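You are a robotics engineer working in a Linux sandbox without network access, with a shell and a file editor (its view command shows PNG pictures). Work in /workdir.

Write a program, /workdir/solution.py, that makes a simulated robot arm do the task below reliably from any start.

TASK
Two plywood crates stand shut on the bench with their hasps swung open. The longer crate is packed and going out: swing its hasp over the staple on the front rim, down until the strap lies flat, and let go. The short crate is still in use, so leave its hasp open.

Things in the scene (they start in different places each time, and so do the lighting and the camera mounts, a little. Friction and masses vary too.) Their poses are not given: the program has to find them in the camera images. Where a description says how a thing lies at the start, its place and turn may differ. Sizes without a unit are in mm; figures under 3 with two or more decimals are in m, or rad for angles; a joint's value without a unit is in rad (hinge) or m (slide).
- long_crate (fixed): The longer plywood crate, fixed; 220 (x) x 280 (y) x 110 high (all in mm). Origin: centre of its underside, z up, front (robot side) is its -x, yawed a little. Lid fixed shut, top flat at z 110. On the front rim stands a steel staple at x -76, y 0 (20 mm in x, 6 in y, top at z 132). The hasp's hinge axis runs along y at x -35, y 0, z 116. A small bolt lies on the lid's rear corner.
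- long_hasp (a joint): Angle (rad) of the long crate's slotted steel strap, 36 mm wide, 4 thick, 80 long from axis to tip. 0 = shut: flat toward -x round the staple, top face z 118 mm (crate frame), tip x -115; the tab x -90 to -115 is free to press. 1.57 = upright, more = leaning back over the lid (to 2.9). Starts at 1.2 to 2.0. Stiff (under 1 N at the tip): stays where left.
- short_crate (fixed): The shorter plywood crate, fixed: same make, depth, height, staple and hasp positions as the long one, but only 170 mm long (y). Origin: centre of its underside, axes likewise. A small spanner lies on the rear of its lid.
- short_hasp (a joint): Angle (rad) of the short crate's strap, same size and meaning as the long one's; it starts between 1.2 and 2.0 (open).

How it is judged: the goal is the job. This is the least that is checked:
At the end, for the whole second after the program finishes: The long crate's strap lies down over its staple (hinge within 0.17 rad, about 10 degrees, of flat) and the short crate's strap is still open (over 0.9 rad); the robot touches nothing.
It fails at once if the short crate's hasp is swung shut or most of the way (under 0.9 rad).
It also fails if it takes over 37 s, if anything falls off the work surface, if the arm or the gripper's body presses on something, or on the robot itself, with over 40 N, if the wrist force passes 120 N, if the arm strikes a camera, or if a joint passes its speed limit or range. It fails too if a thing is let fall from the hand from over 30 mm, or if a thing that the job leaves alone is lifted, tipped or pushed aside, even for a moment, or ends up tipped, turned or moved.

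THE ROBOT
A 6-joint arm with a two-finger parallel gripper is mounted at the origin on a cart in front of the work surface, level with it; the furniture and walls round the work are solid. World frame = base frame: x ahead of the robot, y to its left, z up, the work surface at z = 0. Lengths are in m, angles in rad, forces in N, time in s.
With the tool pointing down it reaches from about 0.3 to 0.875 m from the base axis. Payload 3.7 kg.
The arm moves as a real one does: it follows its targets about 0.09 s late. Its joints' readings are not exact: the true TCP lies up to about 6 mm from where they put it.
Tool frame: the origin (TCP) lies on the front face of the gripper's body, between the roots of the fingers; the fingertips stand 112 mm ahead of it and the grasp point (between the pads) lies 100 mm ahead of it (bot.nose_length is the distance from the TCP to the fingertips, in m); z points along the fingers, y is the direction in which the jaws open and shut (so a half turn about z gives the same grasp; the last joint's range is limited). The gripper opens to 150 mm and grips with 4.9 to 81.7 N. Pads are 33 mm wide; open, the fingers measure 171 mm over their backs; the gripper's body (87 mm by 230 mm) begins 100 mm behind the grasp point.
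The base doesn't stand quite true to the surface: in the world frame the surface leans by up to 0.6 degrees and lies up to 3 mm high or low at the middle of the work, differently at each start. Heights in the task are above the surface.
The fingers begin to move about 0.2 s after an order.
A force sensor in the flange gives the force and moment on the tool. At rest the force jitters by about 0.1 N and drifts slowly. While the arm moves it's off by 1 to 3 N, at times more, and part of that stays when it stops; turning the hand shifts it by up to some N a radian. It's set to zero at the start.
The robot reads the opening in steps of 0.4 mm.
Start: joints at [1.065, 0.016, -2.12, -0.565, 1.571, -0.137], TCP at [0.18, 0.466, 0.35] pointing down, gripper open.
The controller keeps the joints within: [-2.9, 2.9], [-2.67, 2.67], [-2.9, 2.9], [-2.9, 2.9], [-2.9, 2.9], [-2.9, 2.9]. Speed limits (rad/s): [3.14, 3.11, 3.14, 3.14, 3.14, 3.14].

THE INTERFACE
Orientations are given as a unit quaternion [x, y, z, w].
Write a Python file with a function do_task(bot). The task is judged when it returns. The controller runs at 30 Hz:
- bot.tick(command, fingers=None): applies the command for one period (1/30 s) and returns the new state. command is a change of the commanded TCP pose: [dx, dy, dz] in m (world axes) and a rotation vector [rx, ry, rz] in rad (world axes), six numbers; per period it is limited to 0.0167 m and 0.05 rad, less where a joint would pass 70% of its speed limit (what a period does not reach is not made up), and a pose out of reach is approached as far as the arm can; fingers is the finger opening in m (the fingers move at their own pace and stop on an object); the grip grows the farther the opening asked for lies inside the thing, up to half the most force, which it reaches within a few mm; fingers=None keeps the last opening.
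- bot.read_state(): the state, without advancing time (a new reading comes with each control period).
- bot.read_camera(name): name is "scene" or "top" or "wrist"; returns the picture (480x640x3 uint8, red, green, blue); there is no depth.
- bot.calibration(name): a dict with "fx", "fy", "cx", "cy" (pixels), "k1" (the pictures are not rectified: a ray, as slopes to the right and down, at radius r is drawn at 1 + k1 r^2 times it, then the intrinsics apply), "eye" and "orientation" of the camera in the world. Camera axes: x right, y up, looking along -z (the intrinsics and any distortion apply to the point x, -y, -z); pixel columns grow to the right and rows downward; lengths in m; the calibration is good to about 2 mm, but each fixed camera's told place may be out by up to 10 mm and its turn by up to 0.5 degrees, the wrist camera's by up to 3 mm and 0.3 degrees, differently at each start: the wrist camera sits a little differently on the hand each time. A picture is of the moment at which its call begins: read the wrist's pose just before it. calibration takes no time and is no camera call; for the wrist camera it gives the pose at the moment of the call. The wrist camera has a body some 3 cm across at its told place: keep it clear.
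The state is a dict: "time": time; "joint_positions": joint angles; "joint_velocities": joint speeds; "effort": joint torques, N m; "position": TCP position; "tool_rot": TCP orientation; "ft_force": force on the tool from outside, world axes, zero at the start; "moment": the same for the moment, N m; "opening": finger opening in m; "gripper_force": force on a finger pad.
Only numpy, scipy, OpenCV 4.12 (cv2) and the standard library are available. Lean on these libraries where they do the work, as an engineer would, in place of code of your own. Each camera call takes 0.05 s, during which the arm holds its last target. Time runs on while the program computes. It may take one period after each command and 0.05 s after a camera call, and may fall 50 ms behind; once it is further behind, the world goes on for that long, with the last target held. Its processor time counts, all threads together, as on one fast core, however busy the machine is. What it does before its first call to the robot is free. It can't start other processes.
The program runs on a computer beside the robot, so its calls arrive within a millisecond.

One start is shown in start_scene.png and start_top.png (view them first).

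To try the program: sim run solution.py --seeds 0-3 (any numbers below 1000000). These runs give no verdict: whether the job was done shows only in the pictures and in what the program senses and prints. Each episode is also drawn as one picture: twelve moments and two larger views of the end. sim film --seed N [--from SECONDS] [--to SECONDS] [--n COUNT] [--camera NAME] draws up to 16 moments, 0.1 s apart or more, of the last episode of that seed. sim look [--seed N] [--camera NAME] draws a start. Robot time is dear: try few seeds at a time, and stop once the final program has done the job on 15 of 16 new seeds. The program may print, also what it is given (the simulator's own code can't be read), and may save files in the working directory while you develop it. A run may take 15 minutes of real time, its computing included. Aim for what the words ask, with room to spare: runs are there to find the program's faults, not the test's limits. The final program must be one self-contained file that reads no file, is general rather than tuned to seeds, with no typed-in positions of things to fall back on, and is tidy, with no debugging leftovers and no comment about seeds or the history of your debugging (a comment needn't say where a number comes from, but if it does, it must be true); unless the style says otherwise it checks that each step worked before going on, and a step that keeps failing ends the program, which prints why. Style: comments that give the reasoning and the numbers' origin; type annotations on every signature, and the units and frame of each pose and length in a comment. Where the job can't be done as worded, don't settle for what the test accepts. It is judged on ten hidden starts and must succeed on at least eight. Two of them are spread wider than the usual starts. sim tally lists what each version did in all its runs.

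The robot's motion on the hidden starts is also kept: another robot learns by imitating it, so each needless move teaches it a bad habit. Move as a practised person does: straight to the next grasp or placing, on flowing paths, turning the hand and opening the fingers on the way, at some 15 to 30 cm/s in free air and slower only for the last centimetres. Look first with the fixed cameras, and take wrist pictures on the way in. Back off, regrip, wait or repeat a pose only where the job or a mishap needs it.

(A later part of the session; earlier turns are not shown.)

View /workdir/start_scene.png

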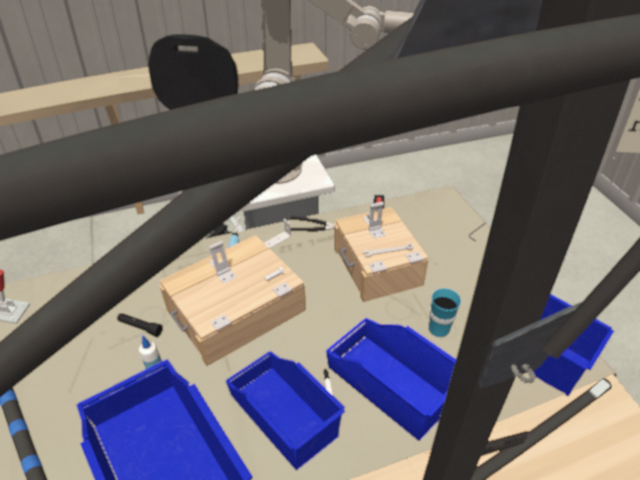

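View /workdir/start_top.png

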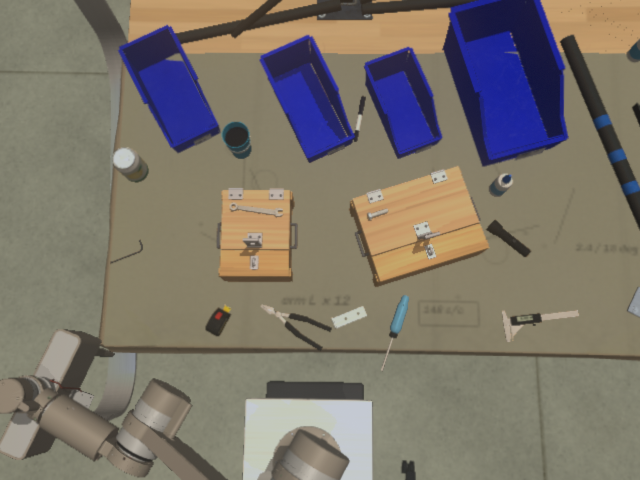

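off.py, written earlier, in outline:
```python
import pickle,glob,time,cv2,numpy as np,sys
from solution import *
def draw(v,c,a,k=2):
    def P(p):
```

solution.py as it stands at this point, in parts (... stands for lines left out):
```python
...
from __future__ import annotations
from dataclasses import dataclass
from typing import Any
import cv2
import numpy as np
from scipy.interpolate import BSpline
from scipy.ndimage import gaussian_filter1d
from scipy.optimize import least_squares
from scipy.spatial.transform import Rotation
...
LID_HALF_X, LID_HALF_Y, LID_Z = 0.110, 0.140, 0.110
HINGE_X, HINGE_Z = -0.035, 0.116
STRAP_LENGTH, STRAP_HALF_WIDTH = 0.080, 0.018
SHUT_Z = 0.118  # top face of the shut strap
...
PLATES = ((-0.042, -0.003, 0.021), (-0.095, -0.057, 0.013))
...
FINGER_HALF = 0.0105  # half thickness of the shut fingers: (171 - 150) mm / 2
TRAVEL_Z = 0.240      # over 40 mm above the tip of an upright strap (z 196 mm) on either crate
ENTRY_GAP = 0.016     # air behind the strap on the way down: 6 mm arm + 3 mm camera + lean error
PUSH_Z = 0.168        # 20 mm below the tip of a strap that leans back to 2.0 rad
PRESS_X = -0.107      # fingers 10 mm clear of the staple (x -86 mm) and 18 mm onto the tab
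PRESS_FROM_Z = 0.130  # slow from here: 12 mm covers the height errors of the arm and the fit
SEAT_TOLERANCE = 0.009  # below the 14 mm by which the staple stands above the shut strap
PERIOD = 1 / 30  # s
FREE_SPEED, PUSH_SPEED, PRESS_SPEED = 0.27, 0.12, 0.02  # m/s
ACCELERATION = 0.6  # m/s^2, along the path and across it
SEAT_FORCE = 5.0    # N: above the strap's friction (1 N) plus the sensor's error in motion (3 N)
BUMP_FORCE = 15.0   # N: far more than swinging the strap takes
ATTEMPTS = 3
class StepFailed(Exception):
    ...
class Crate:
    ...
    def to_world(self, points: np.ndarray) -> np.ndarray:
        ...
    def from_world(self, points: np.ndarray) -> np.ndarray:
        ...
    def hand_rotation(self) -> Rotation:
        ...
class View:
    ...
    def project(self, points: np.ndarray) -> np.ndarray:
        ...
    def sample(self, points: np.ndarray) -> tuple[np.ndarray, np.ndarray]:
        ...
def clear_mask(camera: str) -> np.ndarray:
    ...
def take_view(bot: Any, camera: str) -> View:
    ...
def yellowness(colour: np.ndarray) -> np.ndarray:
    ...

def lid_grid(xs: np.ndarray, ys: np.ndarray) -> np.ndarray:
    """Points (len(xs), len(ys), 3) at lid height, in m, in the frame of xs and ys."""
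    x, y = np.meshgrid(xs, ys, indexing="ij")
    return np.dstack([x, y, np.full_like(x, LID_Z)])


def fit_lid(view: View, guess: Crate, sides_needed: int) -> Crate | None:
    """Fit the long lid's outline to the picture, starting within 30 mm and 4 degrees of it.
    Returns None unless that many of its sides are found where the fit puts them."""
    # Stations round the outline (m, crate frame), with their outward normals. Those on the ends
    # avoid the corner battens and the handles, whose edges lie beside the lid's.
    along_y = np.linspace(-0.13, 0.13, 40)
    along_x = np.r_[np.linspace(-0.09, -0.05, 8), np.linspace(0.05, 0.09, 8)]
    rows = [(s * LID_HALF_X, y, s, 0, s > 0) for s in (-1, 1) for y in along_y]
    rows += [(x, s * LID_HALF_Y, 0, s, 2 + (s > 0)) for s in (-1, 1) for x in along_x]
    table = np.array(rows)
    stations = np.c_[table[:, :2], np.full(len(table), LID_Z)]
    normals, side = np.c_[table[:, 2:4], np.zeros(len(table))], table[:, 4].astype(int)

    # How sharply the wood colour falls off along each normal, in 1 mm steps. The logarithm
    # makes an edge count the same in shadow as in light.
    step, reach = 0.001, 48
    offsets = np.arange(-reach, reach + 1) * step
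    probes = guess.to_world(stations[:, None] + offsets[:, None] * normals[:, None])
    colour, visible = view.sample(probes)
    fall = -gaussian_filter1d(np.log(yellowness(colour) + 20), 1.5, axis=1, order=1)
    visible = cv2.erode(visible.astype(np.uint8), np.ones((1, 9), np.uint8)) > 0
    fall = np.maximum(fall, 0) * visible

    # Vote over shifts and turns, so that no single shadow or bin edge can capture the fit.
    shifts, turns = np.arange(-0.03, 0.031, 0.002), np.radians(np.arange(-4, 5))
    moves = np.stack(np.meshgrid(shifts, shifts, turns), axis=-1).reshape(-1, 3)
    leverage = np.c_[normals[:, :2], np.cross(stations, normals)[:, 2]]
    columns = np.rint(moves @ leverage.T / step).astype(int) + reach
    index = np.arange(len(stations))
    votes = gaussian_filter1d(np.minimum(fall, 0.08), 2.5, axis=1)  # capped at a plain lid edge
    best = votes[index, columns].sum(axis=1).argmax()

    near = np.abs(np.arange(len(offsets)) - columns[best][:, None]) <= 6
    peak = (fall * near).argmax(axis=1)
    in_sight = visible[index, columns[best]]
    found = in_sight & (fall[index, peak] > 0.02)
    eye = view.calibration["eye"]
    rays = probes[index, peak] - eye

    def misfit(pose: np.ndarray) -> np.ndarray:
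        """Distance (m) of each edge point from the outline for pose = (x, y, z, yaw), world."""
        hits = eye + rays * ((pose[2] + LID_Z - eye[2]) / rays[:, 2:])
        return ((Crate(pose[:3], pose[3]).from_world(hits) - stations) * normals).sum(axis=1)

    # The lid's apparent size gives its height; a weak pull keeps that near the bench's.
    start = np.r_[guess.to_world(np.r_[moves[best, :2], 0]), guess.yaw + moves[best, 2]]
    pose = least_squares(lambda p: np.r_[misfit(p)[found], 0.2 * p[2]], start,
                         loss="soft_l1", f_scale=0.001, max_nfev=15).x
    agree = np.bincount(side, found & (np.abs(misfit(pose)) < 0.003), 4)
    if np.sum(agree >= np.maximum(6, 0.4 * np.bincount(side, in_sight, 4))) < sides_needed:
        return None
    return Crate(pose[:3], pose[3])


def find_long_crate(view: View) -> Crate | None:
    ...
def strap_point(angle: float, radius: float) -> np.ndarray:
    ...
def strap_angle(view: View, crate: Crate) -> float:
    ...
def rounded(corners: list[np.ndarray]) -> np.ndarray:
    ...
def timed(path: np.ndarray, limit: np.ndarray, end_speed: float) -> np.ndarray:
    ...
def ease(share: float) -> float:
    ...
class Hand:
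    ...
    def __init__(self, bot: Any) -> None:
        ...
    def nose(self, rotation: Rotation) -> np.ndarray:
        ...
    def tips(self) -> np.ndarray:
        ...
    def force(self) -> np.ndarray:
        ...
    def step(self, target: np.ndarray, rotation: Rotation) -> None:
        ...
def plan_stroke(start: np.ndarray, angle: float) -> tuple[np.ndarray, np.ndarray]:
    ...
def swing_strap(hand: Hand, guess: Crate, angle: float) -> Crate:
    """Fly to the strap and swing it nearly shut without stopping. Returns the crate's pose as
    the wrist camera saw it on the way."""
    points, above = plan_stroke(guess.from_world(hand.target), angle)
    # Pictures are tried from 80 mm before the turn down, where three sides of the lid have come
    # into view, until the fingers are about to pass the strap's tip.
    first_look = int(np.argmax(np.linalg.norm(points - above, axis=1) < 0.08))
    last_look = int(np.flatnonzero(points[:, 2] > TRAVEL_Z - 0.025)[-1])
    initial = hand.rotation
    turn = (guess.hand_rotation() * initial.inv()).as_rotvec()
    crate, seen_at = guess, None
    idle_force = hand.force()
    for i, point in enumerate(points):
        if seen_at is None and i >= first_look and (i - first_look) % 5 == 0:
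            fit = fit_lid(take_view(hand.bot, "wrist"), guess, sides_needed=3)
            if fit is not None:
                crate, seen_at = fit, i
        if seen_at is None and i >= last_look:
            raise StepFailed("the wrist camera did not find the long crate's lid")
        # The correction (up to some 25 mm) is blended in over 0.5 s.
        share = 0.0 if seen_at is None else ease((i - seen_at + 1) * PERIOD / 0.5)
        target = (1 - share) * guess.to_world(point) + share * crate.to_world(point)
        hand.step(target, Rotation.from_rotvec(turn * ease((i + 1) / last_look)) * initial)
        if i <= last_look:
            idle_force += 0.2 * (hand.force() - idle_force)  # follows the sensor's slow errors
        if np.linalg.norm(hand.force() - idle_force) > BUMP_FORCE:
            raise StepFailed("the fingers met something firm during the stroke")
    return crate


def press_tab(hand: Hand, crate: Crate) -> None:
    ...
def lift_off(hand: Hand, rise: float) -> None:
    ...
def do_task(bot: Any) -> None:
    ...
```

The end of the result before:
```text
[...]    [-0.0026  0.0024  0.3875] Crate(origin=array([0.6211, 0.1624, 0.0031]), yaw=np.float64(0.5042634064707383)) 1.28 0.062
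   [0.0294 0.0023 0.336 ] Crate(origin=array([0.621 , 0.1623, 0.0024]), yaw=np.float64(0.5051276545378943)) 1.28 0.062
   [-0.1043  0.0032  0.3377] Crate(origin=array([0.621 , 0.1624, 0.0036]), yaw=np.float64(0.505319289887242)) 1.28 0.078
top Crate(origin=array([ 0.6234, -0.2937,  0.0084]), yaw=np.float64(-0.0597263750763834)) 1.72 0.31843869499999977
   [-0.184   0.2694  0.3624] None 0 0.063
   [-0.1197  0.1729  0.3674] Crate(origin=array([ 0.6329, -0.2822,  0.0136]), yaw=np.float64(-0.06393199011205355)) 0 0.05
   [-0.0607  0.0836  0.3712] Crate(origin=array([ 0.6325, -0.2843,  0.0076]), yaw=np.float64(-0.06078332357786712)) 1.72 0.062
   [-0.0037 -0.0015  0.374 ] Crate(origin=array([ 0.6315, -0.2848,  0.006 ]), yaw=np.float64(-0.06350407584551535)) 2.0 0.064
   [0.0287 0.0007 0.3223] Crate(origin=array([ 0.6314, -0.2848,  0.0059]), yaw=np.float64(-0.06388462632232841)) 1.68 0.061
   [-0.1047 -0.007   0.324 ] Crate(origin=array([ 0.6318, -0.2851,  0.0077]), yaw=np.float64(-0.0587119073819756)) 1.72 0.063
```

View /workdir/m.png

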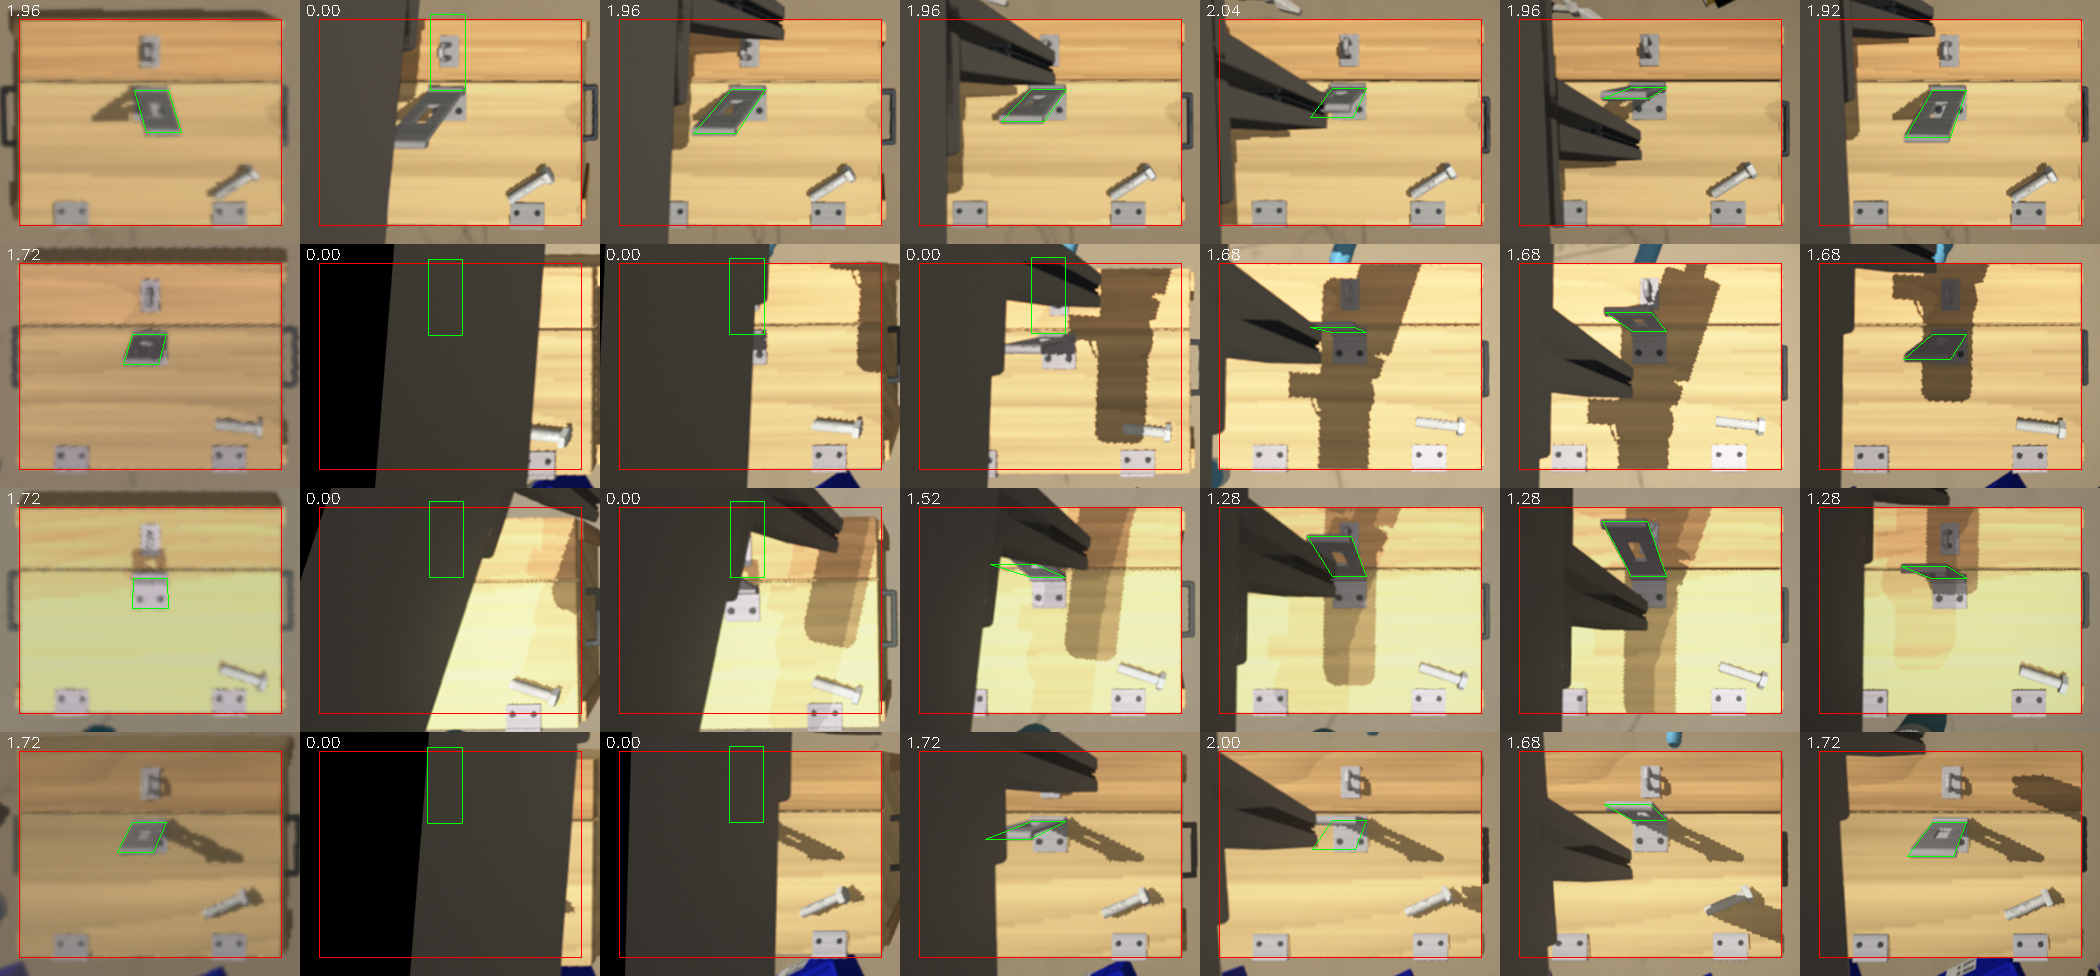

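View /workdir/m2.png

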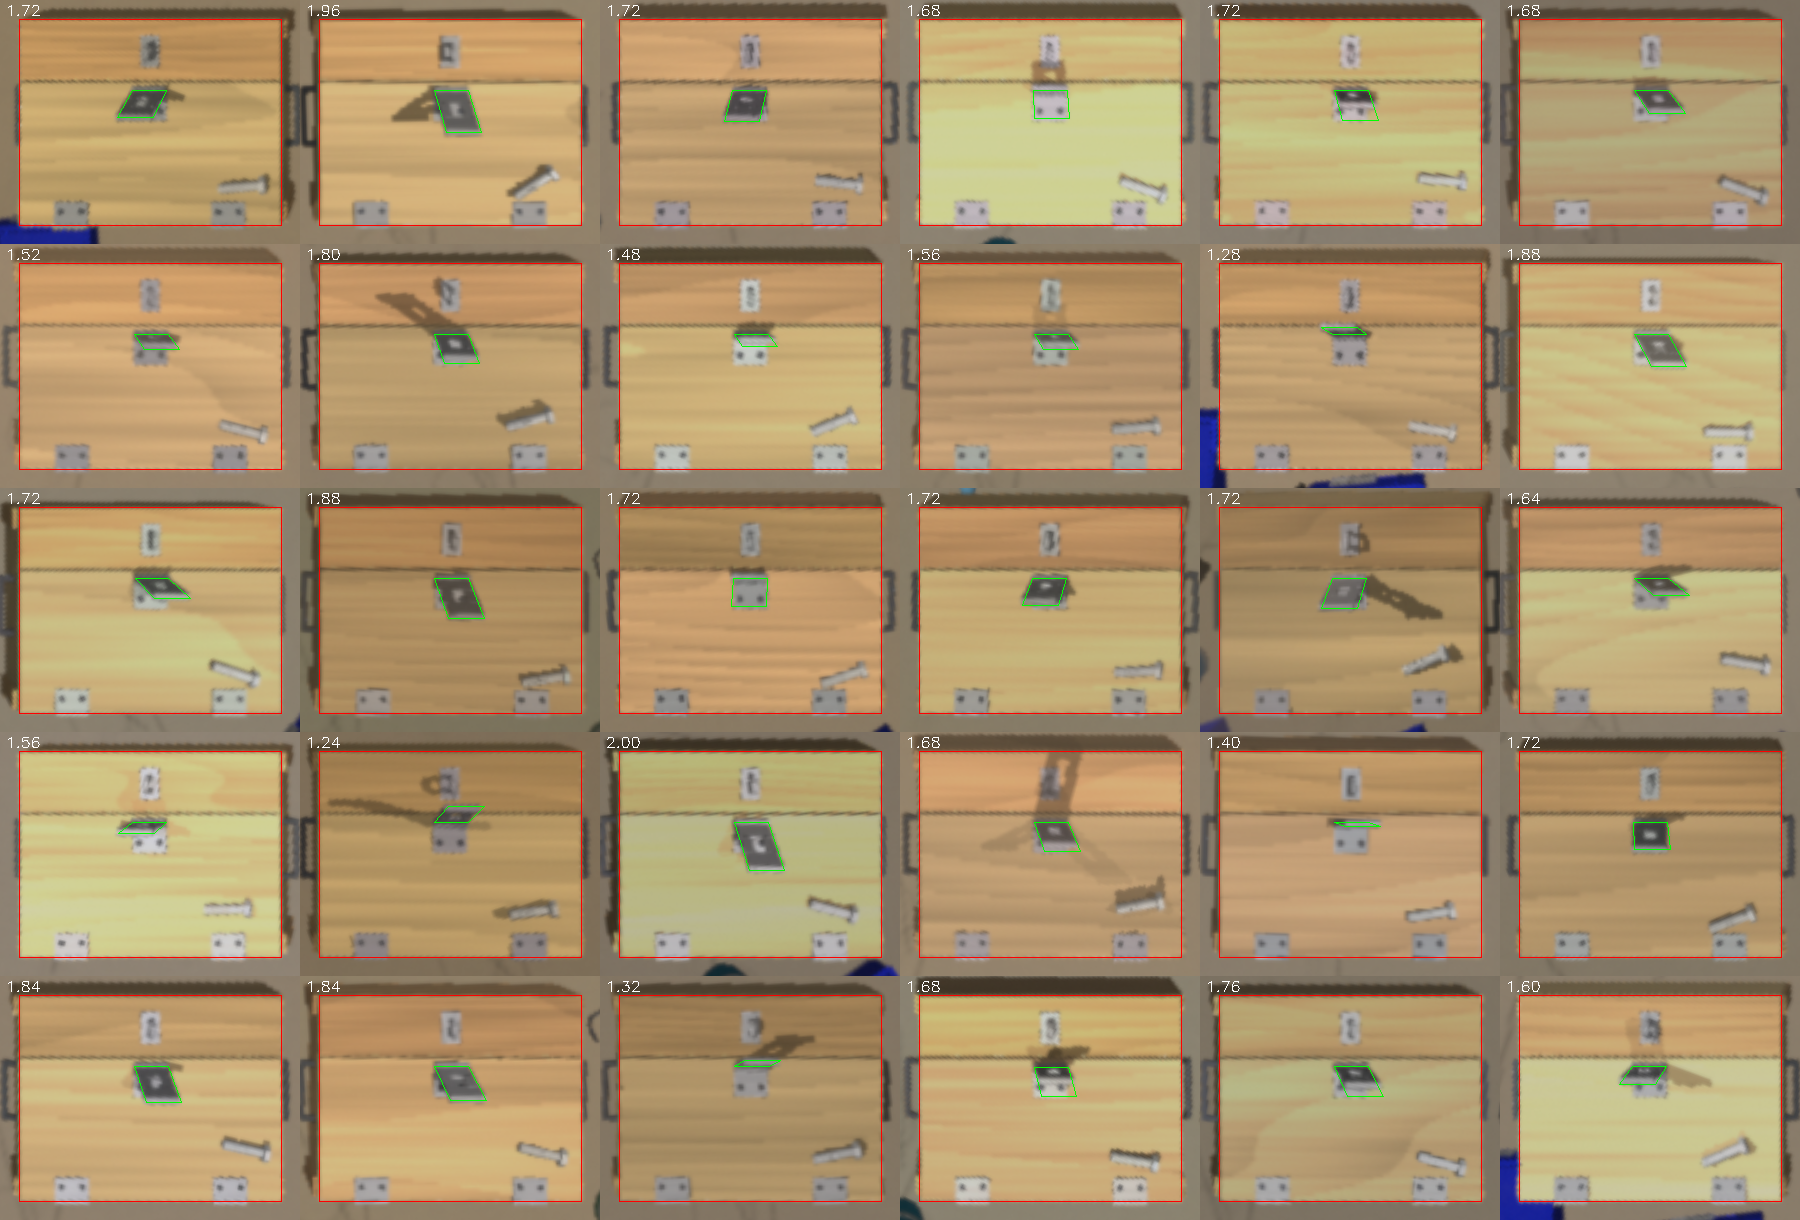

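```bash
cd /workdir; python3 - <<'E'
s=open('solution.py').read()
a=s.index("def fit_lid"); b=s.index("    # How sharply the wood")
s=s[:a]+'''def lid_outline() -> tuple[np.ndarray, np.ndarray, np.ndarray]:
    """Stations round the long lid (m, crate frame), their outward normals and side numbers.
    Those on the ends avoid the corner battens and the handles, whose edges lie beside the lid's."""
    along_y = np.linspace(-0.13, 0.13, 40)
    along_x = np.r_[np.linspace(-0.09, -0.05, 8), np.linspace(0.05, 0.09, 8)]
    rows = [(s * LID_HALF_X, y, LID_Z, s, 0, 0, s > 0) for s in (-1, 1) for y in along_y]
    rows += [(x, s * LID_HALF_Y, LID_Z, 0, s, 0, 2 + (s > 0)) for s in (-1, 1) for x in along_x]
    table = np.array(rows)
    return table[:, :3], table[:, 3:6], table[:, 6].astype(int)


def lid_in_wrist_view(bot: Any, crate: Crate) -> bool:
    """Whether a wrist picture taken now would show a good stretch of three sides of the lid.
    Asking costs no time, whereas each picture holds the arm up for 0.05 s."""
    stations, _, side = lid_outline()
    mask = clear_mask("wrist")
    _, visible = View(mask, bot.calibration("wrist"), mask).sample(crate.to_world(stations[None]))
    return bool(np.sum(np.bincount(side, visible[0], 4) >= 14) >= 3)


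def fit_lid(view: View, guess: Crate, sides_needed: int) -> Crate | None:
    """Fit the long lid's outline to the picture, starting within 30 mm and 4 degrees of it.
    Returns None unless that many of its sides are found where the fit puts them."""
    stations, normals, side = lid_outline()

'''+s[b:]
s=s.replace("np.arange(-0.03, 0.031, 0.002)","np.arange(-0.03, 0.031, 0.003)")
s=s.replace('''    # Pictures are tried from 80 mm before the turn down, where three sides of the lid have come
    # into view, until the fingers are about to pass the strap's tip.
    first_look =''','''    # The picture is taken between 80 mm before the turn down, when the camera is nearly over
    # the lid, and the point where the fingers are about to pass the strap's tip.
    next_look =''')
s=s.replace('''        if seen_at is None and i >= first_look and (i - first_look) % 5 == 0:
''','''        if seen_at is None and i >= next_look and lid_in_wrist_view(hand.bot, guess):
            next_look = i + 4  # should the fit fail, try again from a little farther on
''')
open('solution.py','w').write(s)
E
cat > wrap.txt <<'E'

import pickle
_task=do_task
class _B:
    def __init__(s,b): s.b=b; s.nose_length=b.nose_length; s.log=[]; s.pics=[]
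    def tick(s,c,f=None):
        st=s.b.tick(c,f); s.log.append((np.array(c),st)); return st
    def read_state(s): return s.b.read_state()
    def calibration(s,n): return s.b.calibration(n)
    def read_camera(s,n):
        c=s.b.calibration(n); t=s.b.read_state()['time']; im=s.b.read_camera(n); s.pics.append((n,t,c,im)); return im
_fits=[]
_fl,_sa,_pt=fit_lid,strap_angle,press_tab
def fit_lid(v,g,sides_needed):
    r=_fl(v,g,sides_needed); _fits.append(r); print('fit',None if r is None else (r.origin.round(4),round(r.yaw,3))); return r
def strap_angle(v,c):
    r=_sa(v,c); print('angle',round(r,2)); return r
def press_tab(h,c):
    _pt(h,c); print('seat',(c.from_world(h.tips())*1000).round(1),'cmd',(c.from_world(h.target)*1000).round(1),h.force().round(1))
def do_task(bot):
    b=_B(bot); _task(b); print('pics',[round(p[1],2) for p in b.pics])
    f=[x for x in _fits if x]
    pickle.dump(dict(log=b.log,pics=b.pics,crate=(f[-1].origin,f[-1].yaw)),open(f'/workdir/data/r{f[0].origin[0]:.3f}_{f[0].origin[1]:.3f}.pkl','wb'))
E
cat solution.py wrap.txt > t.py; sim run t.py --seeds 2-4
```

```text
seed 2: ran (6.62 s)
  peaks (forces smoothed over 0.04 s; joint_speed as a share of its limit): {'wrist_N': 30.07, 'joint_speed': 0.24}
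  printed:
    fit (array([0.5533, 0.1991, 0.0099]), np.float64(-0.053))
    angle 1.96
    fit (array([0.5519, 0.1976, 0.0038]), np.float64(-0.053))
    seat [-106.5    0.7  122.1] cmd [-107.    -0.   119.3] [-7.3  0.2 13.4]
    angle 0.12
    The long crate's hasp is shut.
    pics [0.0, 1.75, 5.27]
seed 3: ran (8.02 s)
  peaks (forces smoothed over 0.04 s; joint_speed as a share of its limit): {'wrist_N': 15.17, 'joint_speed': 0.24}
  printed:
    fit (array([ 0.6019, -0.2719,  0.0036]), np.float64(-0.192))
    angle 1.72
    fit None
    fit None
    fit (array([ 0.6088, -0.264 ,  0.0019]), np.float64(-0.188))
    seat [-1.068e+02  1.000e-01  1.201e+02] cmd [-107.   -0.  118.] [-3.9  1.9  8.1]
    angle 0.04
    The long crate's hasp is shut.
    pics [0.0, 3.18, 3.37, 3.55, 6.67]
seed 4: ran (6.55 s)
  peaks (forces smoothed over 0.04 s; joint_speed as a share of its limit): {'wrist_N': 25.79, 'joint_speed': 0.34}
  printed:
    fit (array([ 0.6085,  0.1594, -0.0048]), np.float64(0.492))
    angle 1.72
    fit (array([0.6212, 0.1636, 0.0034]), np.float64(0.502))
    seat [-106.1    0.   124.5] cmd [-107.     0.   121.3] [-3.5 -2.8 12.9]
    angle 0.2
    The long crate's hasp is shut.
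    pics [0.0, 1.98, 5.2]
seed 2 drawn, picture: /workdir/pics/film_9_2.png
seed 3 drawn, picture: /workdir/pics/film_9_3.png
seed 4 drawn, picture: /workdir/pics/film_9_4.png
3 run
```

```bash
cd /workdir; cat > an.py <<'E'
import pickle,glob,sys,os,cv2,numpy as np
from solution import *
from off import draw,sheet
np.set_printoptions(precision=1,suppress=True,linewidth=150)
fs=sorted(glob.glob('data/r*'),key=os.path.getmtime)[-int(sys.argv[1]):];o=[];z=[]
for f in fs:
    d=pickle.load(open(f,'rb'));c=Crate(*d['crate'])
    if len(sys.argv)>2:
      print(f);last=None
      for i,(cmd,s) in enumerate(d['log']):
        p=c.from_world(s['position']+Rotation.from_quat(s['tool_rot']).apply([0,0,.112]))*1000
        if (p[2]<235 and i%3==0) or p[2]<128 or i%10==0: print(f"{s['time']:.2f}",p,round(np.linalg.norm(cmd[:3])*3000),s['ft_force'],s['opening'])
    for n,t,cal,im in d['pics'][1:]: o.append(draw(View(im,cal,clear_mask(n)),c,0,1.6))
    z.append(cv2.resize(d['pics'][-1][3][170:330,220:460,::-1],None,fx=2,fy=2,interpolation=cv2.INTER_CUBIC))
sheet(o,6,'m.png');sheet(z,4,'m2.png')
E
python3 an.py 3 v
```

View /workdir/m.png

View /workdir/m2.png

```text
data/r0.609_0.159.pkl
0.08 [-241.1  477.4  234.4] 1 [-0.  -0.1 -0. ] 0.150084
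0.18 [-240.6  476.8  234.3] 7 [-0.3  0.2  0.9] 0.150084
0.28 [-237.9  471.4  233.9] 13 [-0.5 -0.2  0.8] 0.14781
0.38 [-232.5  460.2  233.4] 19 [-2.   0.7 -0.6] 0.133787
0.42 [-230.1  455.3  233.3] 21 [-0.9  1.1  0.5] 0.128102
0.48 [-224.5  443.7  233. ] 25 [-0.5  1.4 -0. ] 0.116353
0.58 [-213.9  422.   232.6] 27 [-0.6  0.3 -0. ] 0.09854
0.68 [-202.   397.7  232.4] 27 [0.2 0.  1.1] 0.081106
0.75 [-194.1  381.3  232.4] 27 [-0.6  0.6 -0.1] 0.069357
0.78 [-190.1  373.2  232.3] 27 [ 1.2 -0.   0.2] 0.063293
0.88 [-178.6  348.8  232.4] 27 [ 1.   0.5 -0.3] 0.04548
0.98 [-167.2  324.5  232.3] 27 [ 0.9 -1.2 -0.1] 0.028046
1.08 [-155.4  300.3  232.4] 27 [1.6 0.3 1.8] 0.010232999999999999
1.18 [-143.6  276.1  232.4] 27 [ 1.  -0.1  0.3] 0.001137
1.28 [-131.7  252.   232.4] 27 [ 1.3 -0.5  0.2] 0.000379
1.38 [-119.7  227.8  232.7] 27 [ 2.8 -0.4 -1.7] 0.000379
1.42 [-115.6  219.7  232.8] 27 [ 3.5 -1.9 -0.3] 0.000379
1.48 [-107.6  203.6  232.9] 27 [ 2.8 -1.6 -2.9] 0.000379
1.58 [-95.8 179.4 232.9] 27 [ 2.5 -2.2 -0.4] 0.000379
1.68 [-84.  155.2 232.9] 27 [ 2.2 -1.7 -0.2] 0.000379
1.75 [-76.2 139.  232.9] 27 [ 3.7 -2.9 -0.4] 0.000379
1.78 [-72.2 130.9 232.9] 27 [ 3.7 -2.  -0.3] 0.000379
1.88 [-60.5 106.7 232.9] 27 [ 3.9 -1.6  0.5] 0.000379
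1.98 [-48.7  82.5 232.9] 27 [ 4.  -1.4  1. ] 0.000379
2.13 [-36.1  56.6 232.5] 25 [ 1.1 -0.3  0.4] 0.000379
2.23 [-24.7  36.8 233.7] 20 [ 3.6 -1.7 -0. ] 0.000379
2.33 [-12.3  18.9 233. ] 15 [ 3.8 -2.   0.1] 0.000379
2.43 [ -4.    7.7 227. ] 13 [ 4.2 -2.5  0.4] 0.000379
2.47 [ -1.7   5.2 224.2] 13 [ 4.4 -2.7  0.8] 0.000379
2.53 [  2.1   1.7 217.1] 16 [ 3.4 -1.9  0.6] 0.000379
2.63 [  4.2   0.  202.8] 12 [ 4.  -2.1  1. ] 0.000379
2.73 [  2.2   0.7 188.6] 12 [ 4.4 -1.6  0.2] 0.000379
2.80 [  0.4   0.8 181. ] 11 [ 3.8 -2.   0.3] 0.000379
2.83 [ -1.    0.8 177.5] 9 [ 5.2 -1.6  0.1] 0.000379
2.93 [ -7.8   1.1 168.9] 9 [ 3.9 -0.8 -0.2] 0.000379
3.03 [-17.1   1.  166. ] 12 [ 3.9 -1.5 -0.9] 0.000379
3.13 [-28.4   0.8 166.9] 12 [ 3.9 -0.6  0.9] 0.000379
3.23 [-40.3   0.7 167.2] 12 [ 4.7 -1.7 -0.5] 0.000379
3.33 [-52.1   0.7 167.1] 12 [ 5.8 -1.6  0. ] 0.000379
3.43 [-64.1   0.7 166.7] 12 [ 6.2 -1.9 -0.1] 0.000379
3.47 [-68.1   0.7 166.6] 12 [ 5.3 -1.5 -0.6] 0.000379
3.53 [-75.9   0.6 166. ] 12 [ 4.8 -0.9  0.6] 0.000379
3.63 [-87.    0.7 163.6] 12 [ 9.3  1.3 -3.9] 0.000379
3.73 [-97.    0.6 157.4] 12 [ 4.6 -2.   1.4] 0.000379
3.80 [-102.     0.6  151.7] 12 [ 3.9 -2.1  1.4] 0.000379
3.83 [-103.6    0.6  148.5] 11 [ 3.8 -2.1  1.1] 0.000379
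3.93 [-106.8    0.7  137.6] 5 [ 3.5 -2.6  0.4] 0.000379
4.03 [-107.6    0.9  130.5] 2 [ 3.4 -2.2 -0.7] 0.000379
4.13 [-106.6    0.4  129. ] 2 [ 3.7 -2.4  0.6] 0.000379
4.23 [-106.1    0.2  127.8] 2 [ 3.9 -2.3  0.7] 0.000379
4.27 [-106.1    0.2  127.1] 2 [ 3.5 -2.3  0.1] 0.000379
4.30 [-106.2    0.2  126.4] 2 [ 3.8 -2.5 -0.1] 0.000379
4.33 [-106.3    0.2  125.6] 2 [ 4.  -2.1  0.3] 0.000379
4.37 [-106.3    0.2  124.9] 2 [ 3.3 -2.3  3.6] 0.000379
4.40 [-106.1    0.   124.5] 2 [-3.5 -2.8 12.9] 0.000379
4.43 [-106.    -0.1  124.1] 1 [-8.8 -3.2 20.6] 0.000379
4.47 [-106.    -0.1  123.9] 2 [-11.2  -2.9  24.4] 0.000379
4.50 [-106.    -0.1  124. ] 5 [-10.7  -2.9  22.7] 0.000379
4.53 [-106.1   -0.   124.2] 7 [-5.3 -1.8 17. ] 0.000379
4.57 [-106.4    0.1  124.9] 9 [ 3.5 -0.2  4.7] 0.000379
4.60 [-107.     0.4  125.8] 10 [ 3.8 -1.8 -1.3] 0.000379
4.63 [-107.7    0.8  127.3] 12 [ 4.6 -1.9 -1.3] 0.000379
4.73 [-108.3    1.   137.9] 18 [ 4.8 -2.5 -0.8] 0.000379
4.80 [-108.1    0.9  149. ] 18 [ 4.2 -2.6  0.1] 0.000379
4.83 [-107.9    0.8  155.4] 16 [ 4.6 -1.4  0.8] 0.000379
4.93 [-106.5    0.2  174.3] 10 [ 3.2 -1.8  0.7] 0.000379
5.03 [-106.    -0.   186.5] 5 [ 3.6 -1.5  0.3] 0.000379
5.13 [-106.2    0.1  191.6] 0 [ 3.9 -1.5  0.2] 0.000379
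data/r0.553_0.199.pkl
0.08 [-385.6  248.3  234. ] 1 [ 0.2 -0.1 -0.2] 0.150084
0.18 [-384.9  247.9  234.1] 7 [-0.8  0.7  0.3] 0.150084
0.42 [-364.5  236.4  239.9] 21 [-0.9  0.6 -1.5] 0.128102
0.75 [-294.2  194.4  246.2] 27 [ 0.4 -0.3 -0.2] 0.069357
1.08 [-217.9  147.4  247.9] 27 [ 0.3 -0.7 -0.2] 0.010232999999999999
1.42 [-141.3  101.   247.9] 27 [ 0.9 -0.7 -2.6] 0.000379
1.75 [-64.7  54.6 247.9] 27 [-0.  -0.4 -0.5] 0.000379
2.13 [  3.4  12.5 241.9] 15 [0.7 0.7 0.3] 0.000379
2.23 [ 14.    5.4 232.7] 14 [ 0.2  1.1 -0.2] 0.000379
2.33 [ 20.3   1.8 221. ] 16 [0.9 0.6 0.3] 0.000379
2.43 [ 22.4   0.4 206.1] 12 [-0.   0.5  0.2] 0.000379
2.47 [ 22.1   0.3 200.8] 12 [ 0.3  0.4 -0.7] 0.000379
2.53 [ 20.9   0.  191.4] 12 [ 0.3  0.7 -0.1] 0.000379
2.63 [ 18.7  -0.3 180.1] 10 [ 1.  -0.2  0.3] 0.000379
2.73 [ 12.6  -0.5 170.8] 9 [ 1.5  1.  -1.2] 0.000379
2.80 [  6.9  -0.5 167.2] 12 [ 0.4  0.5 -1.8] 0.000379
2.83 [  3.9  -0.4 166.7] 12 [1.6 0.5 0. ] 0.000379
2.93 [ -6.5   0.1 168.1] 12 [1.5 1.  0.9] 0.000379
3.03 [-18.5   0.2 168.6] 12 [1.7 0.1 1.4] 0.000379
3.13 [-30.7   0.2 168.3] 12 [1.5 0.6 1.1] 0.000379
3.23 [-42.8   0.2 167.7] 12 [ 1.9 -1.  -0.9] 0.000379
3.33 [-54.7   0.2 167.3] 12 [ 2.2 -0.1 -0.1] 0.000379
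3.43 [-66.5   0.2 166.9] 12 [1.1 0.9 0.2] 0.000379
3.47 [-70.4   0.3 166.5] 12 [0.5 0.5 0.6] 0.000379
3.53 [-78.1   0.3 165.3] 12 [2.3 0.8 0.6] 0.000379
3.63 [-88.7   0.2 161.7] 12 [1.5 0.8 2.8] 0.000379
3.73 [-98.5   0.4 154.7] 12 [-0.1 -0.1  0.8] 0.000379
3.80 [-102.8    0.5  148.9] 11 [0.4 1.2 2. ] 0.000379
3.83 [-104.3    0.6  145.4] 9 [-0.3  1.   1.5] 0.000379
3.93 [-107.3    0.4  135.1] 3 [0.3 1.3 0.3] 0.000379
4.03 [-107.5    0.3  130.1] 2 [ 0.5  0.1 -0.2] 0.000379
4.13 [-106.4    0.7  129. ] 2 [-0.1  0.2  1.1] 0.000379
4.20 [-106.2    0.8  128. ] 2 [-0.5  0.6  1.2] 0.000379
4.23 [-106.2    0.7  127.3] 2 [-0.4  0.8  1.1] 0.000379
4.27 [-106.3    0.7  126.5] 2 [0.6 0.9 0.7] 0.000379
4.30 [-106.4    0.7  125.7] 2 [0.6 0.8 0.7] 0.000379
4.33 [-106.4    0.7  124.9] 2 [0.9 0.9 0.6] 0.000379
4.37 [-106.5    0.6  124.1] 2 [0.2 0.9 0.8] 0.000379
4.40 [-106.5    0.6  123.4] 2 [0.5 1.  0.6] 0.000379
4.43 [-106.6    0.6  122.6] 2 [0.3 1.1 0.8] 0.000379
4.47 [-106.5    0.7  122.1] 2 [-7.3  0.2 13.4] 0.000379
4.50 [-106.4    0.8  121.6] 1 [-15.   -2.3  24.6] 0.000379
4.53 [-106.4    0.9  121.5] 2 [-17.3  -4.   29.6] 0.000379
4.57 [-106.4    0.9  121.5] 5 [-15.8  -4.3  26.9] 0.000379
4.60 [-106.5    0.8  121.8] 7 [-7.6 -2.5 18.3] 0.000379
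4.63 [-106.7    0.6  122.5] 9 [2.5 0.5 2.2] 0.000379
4.67 [-107.4    0.4  123.4] 10 [ 1.   0.6 -0.1] 0.000379
4.70 [-108.1    0.1  125. ] 12 [ 0.4 -0.1 -0.7] 0.000379
4.73 [-108.5   -0.   127.7] 14 [ 1.1  0.4 -0.4] 0.000379
4.80 [-108.7   -0.1  135.8] 18 [ 0.7  1.1 -1.5] 0.000379
4.83 [-108.6   -0.   141. ] 20 [ 1.1  1.1 -0.9] 0.000379
4.93 [-107.8    0.3  159.9] 14 [-0.5  0.5 -0.6] 0.000379
5.03 [-106.4    0.8  177.1] 9 [-0.5  0.6 -0.5] 0.000379
5.13 [-106.1    0.8  186.8] 2 [-0.   0.   0.3] 0.000379
5.23 [-106.5    0.7  189.9] 0 [0.2 0.6 0.2] 0.000379
data/r0.602_-0.272.pkl
0.08 [-557.7  637.3  236.2] 1 [-0.  -0.1  0.1] 0.150084
0.42 [-541.2  618.4  238.4] 21 [-1.   1.8 -1.1] 0.128102
0.75 [-487.5  555.9  240.9] 27 [-0.3  0.3  0. ] 0.069357
1.08 [-428.8  487.7  241.9] 27 [ 0.  -0.6 -2. ] 0.010232999999999999
1.42 [-370.3  419.5  242.4] 27 [ 0.4  0.1 -0.2] 0.000379
1.75 [-313.   350.7  242.1] 27 [ 0.3 -0.6  0.6] 0.000379
2.08 [-254.6  282.7  242.2] 27 [-1.4  0.6  0.2] 0.000379
2.42 [-196.2  214.7  242.2] 27 [-0.9 -0.5  1.7] 0.000379
2.75 [-137.5  146.7  242.5] 27 [ 0.2  0.1 -0.3] 0.000379
3.08 [-78.5  78.5 243. ] 27 [-2.5  0.1 -1.3] 0.000379
3.52 [-21.8  12.9 241.8] 16 [-1.3  1.3  0.2] 0.000379
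3.73 [ -7.8  -2.4 230.5] 13 [-0.5  0.2  1.3] 0.000379
3.83 [ -1.6  -5.6 219.6] 17 [0.4 0.7 0.5] 0.000379
3.90 [  0.8  -6.1 209.3] 14 [ 0.3 -0.6  0.5] 0.000379
3.93 [  1.1  -5.5 203.5] 13 [0.4 0.1 0.5] 0.000379
4.03 [  0.6  -2.7 188.6] 12 [ 0.1 -0.6 -0.4] 0.000379
4.13 [ -1.5  -0.9 177.2] 9 [ 0.7 -0.5 -0.8] 0.000379
4.23 [ -7.9   0.5 168.5] 9 [ 1.   0.3 -1.3] 0.000379
4.33 [-17.2   0.8 165.4] 12 [ 0.5 -1.1 -1.2] 0.000379
4.43 [-28.4   0.6 166.3] 12 [ 0.2 -0.9 -0.1] 0.000379
4.53 [-40.4   0.6 166.6] 12 [ 0.5  0.2 -1.7] 0.000379
4.57 [-44.4   0.6 166.6] 12 [ 1.   0.3 -0.5] 0.000379
4.63 [-52.4   0.5 166.4] 12 [ 0.2  0.4 -0.7] 0.000379
4.73 [-64.3   0.5 166. ] 12 [ 1.1  0.1 -0.9] 0.000379
4.83 [-76.1   0.5 165.4] 12 [ 0.5  0.8 -0.9] 0.000379
4.90 [-83.2   1.  164.1] 12 [ 0.4  5.1 -2. ] 0.000379
4.93 [-87.    0.7 162.8] 12 [-1.4 -0.4 -2.1] 0.000379
5.03 [-97.2   0.5 156.8] 12 [ 0.3  0.  -0.3] 0.000379
5.13 [-103.8    0.4  147.9] 11 [0.4 0.  0.3] 0.000379
5.23 [-107.1    0.5  137. ] 5 [-1.3 -1.1  0.2] 0.000379
5.33 [-107.8    0.7  129.9] 2 [-0.5  0.3 -0.3] 0.000379
5.43 [-106.8    0.3  128.4] 2 [-0.6  0.2  0.6] 0.000379
5.50 [-106.4    0.1  127.8] 2 [-0.8  0.   0.2] 0.000379
5.53 [-106.4    0.   127.3] 2 [-0.5  0.5  0.3] 0.000379
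5.57 [-106.4    0.   126.7] 2 [-0.4  0.3  0.6] 0.000379
5.60 [-106.5    0.   125.9] 2 [-0.6  0.   0.3] 0.000379
5.63 [-106.6    0.1  125.2] 2 [-0.6 -0.2  0.3] 0.000379
5.67 [-106.7    0.1  124.4] 2 [-0.8 -0.1  0.7] 0.000379
5.70 [-106.7    0.1  123.6] 2 [-0.8  0.3  0.6] 0.000379
5.73 [-106.8    0.1  122.9] 2 [-0.7 -0.1  1.1] 0.000379
5.77 [-106.8    0.1  122.1] 2 [-0.7 -0.   0.8] 0.000379
5.80 [-106.8    0.1  121.4] 2 [-0.4 -0.2  0.1] 0.000379
5.83 [-106.9    0.1  120.7] 2 [-0.4 -0.3  0.2] 0.000379
5.87 [-106.8    0.1  120.1] 2 [-3.9  1.9  8.1] 0.000379
5.90 [-106.4   -0.1  119.9] 1 [-4.5  3.3 15.2] 0.000379
5.93 [-106.    -0.3  120. ] 2 [-6.1  3.6 13.9] 0.000379
5.97 [-106.    -0.3  120. ] 5 [-6.   3.8 13.1] 0.000379
6.00 [-106.1   -0.2  120.2] 7 [-0.1  0.5  7. ] 0.000379
6.03 [-106.6   -0.   120.6] 9 [-0.6 -0.  -0.6] 0.000379
6.07 [-107.6    0.4  121.2] 10 [-0.4 -0.3 -1.2] 0.000379
6.10 [-108.4    0.7  122.8] 12 [-0.2 -0.3 -1.7] 0.000379
6.13 [-108.7    0.9  125.7] 14 [-0.3 -0.4 -1.8] 0.000379
6.23 [-108.5    0.8  139.5] 20 [-1.5 -0.1 -1. ] 0.000379
6.33 [-107.7    0.5  158.5] 14 [-1.   0.4 -1.6] 0.000379
6.43 [-106.5   -0.   175.6] 9 [-0.  -0.2 -0.3] 0.000379
6.53 [-106.3   -0.1  185.4] 2 [-1.   0.3  0.5] 0.000379
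6.57 [-106.4   -0.1  187.1] 1 [-0.4  0.5  0.5] 0.000379
6.63 [-106.6    0.   188.3] 0 [0.2 0.7 0.2] 0.000379
```

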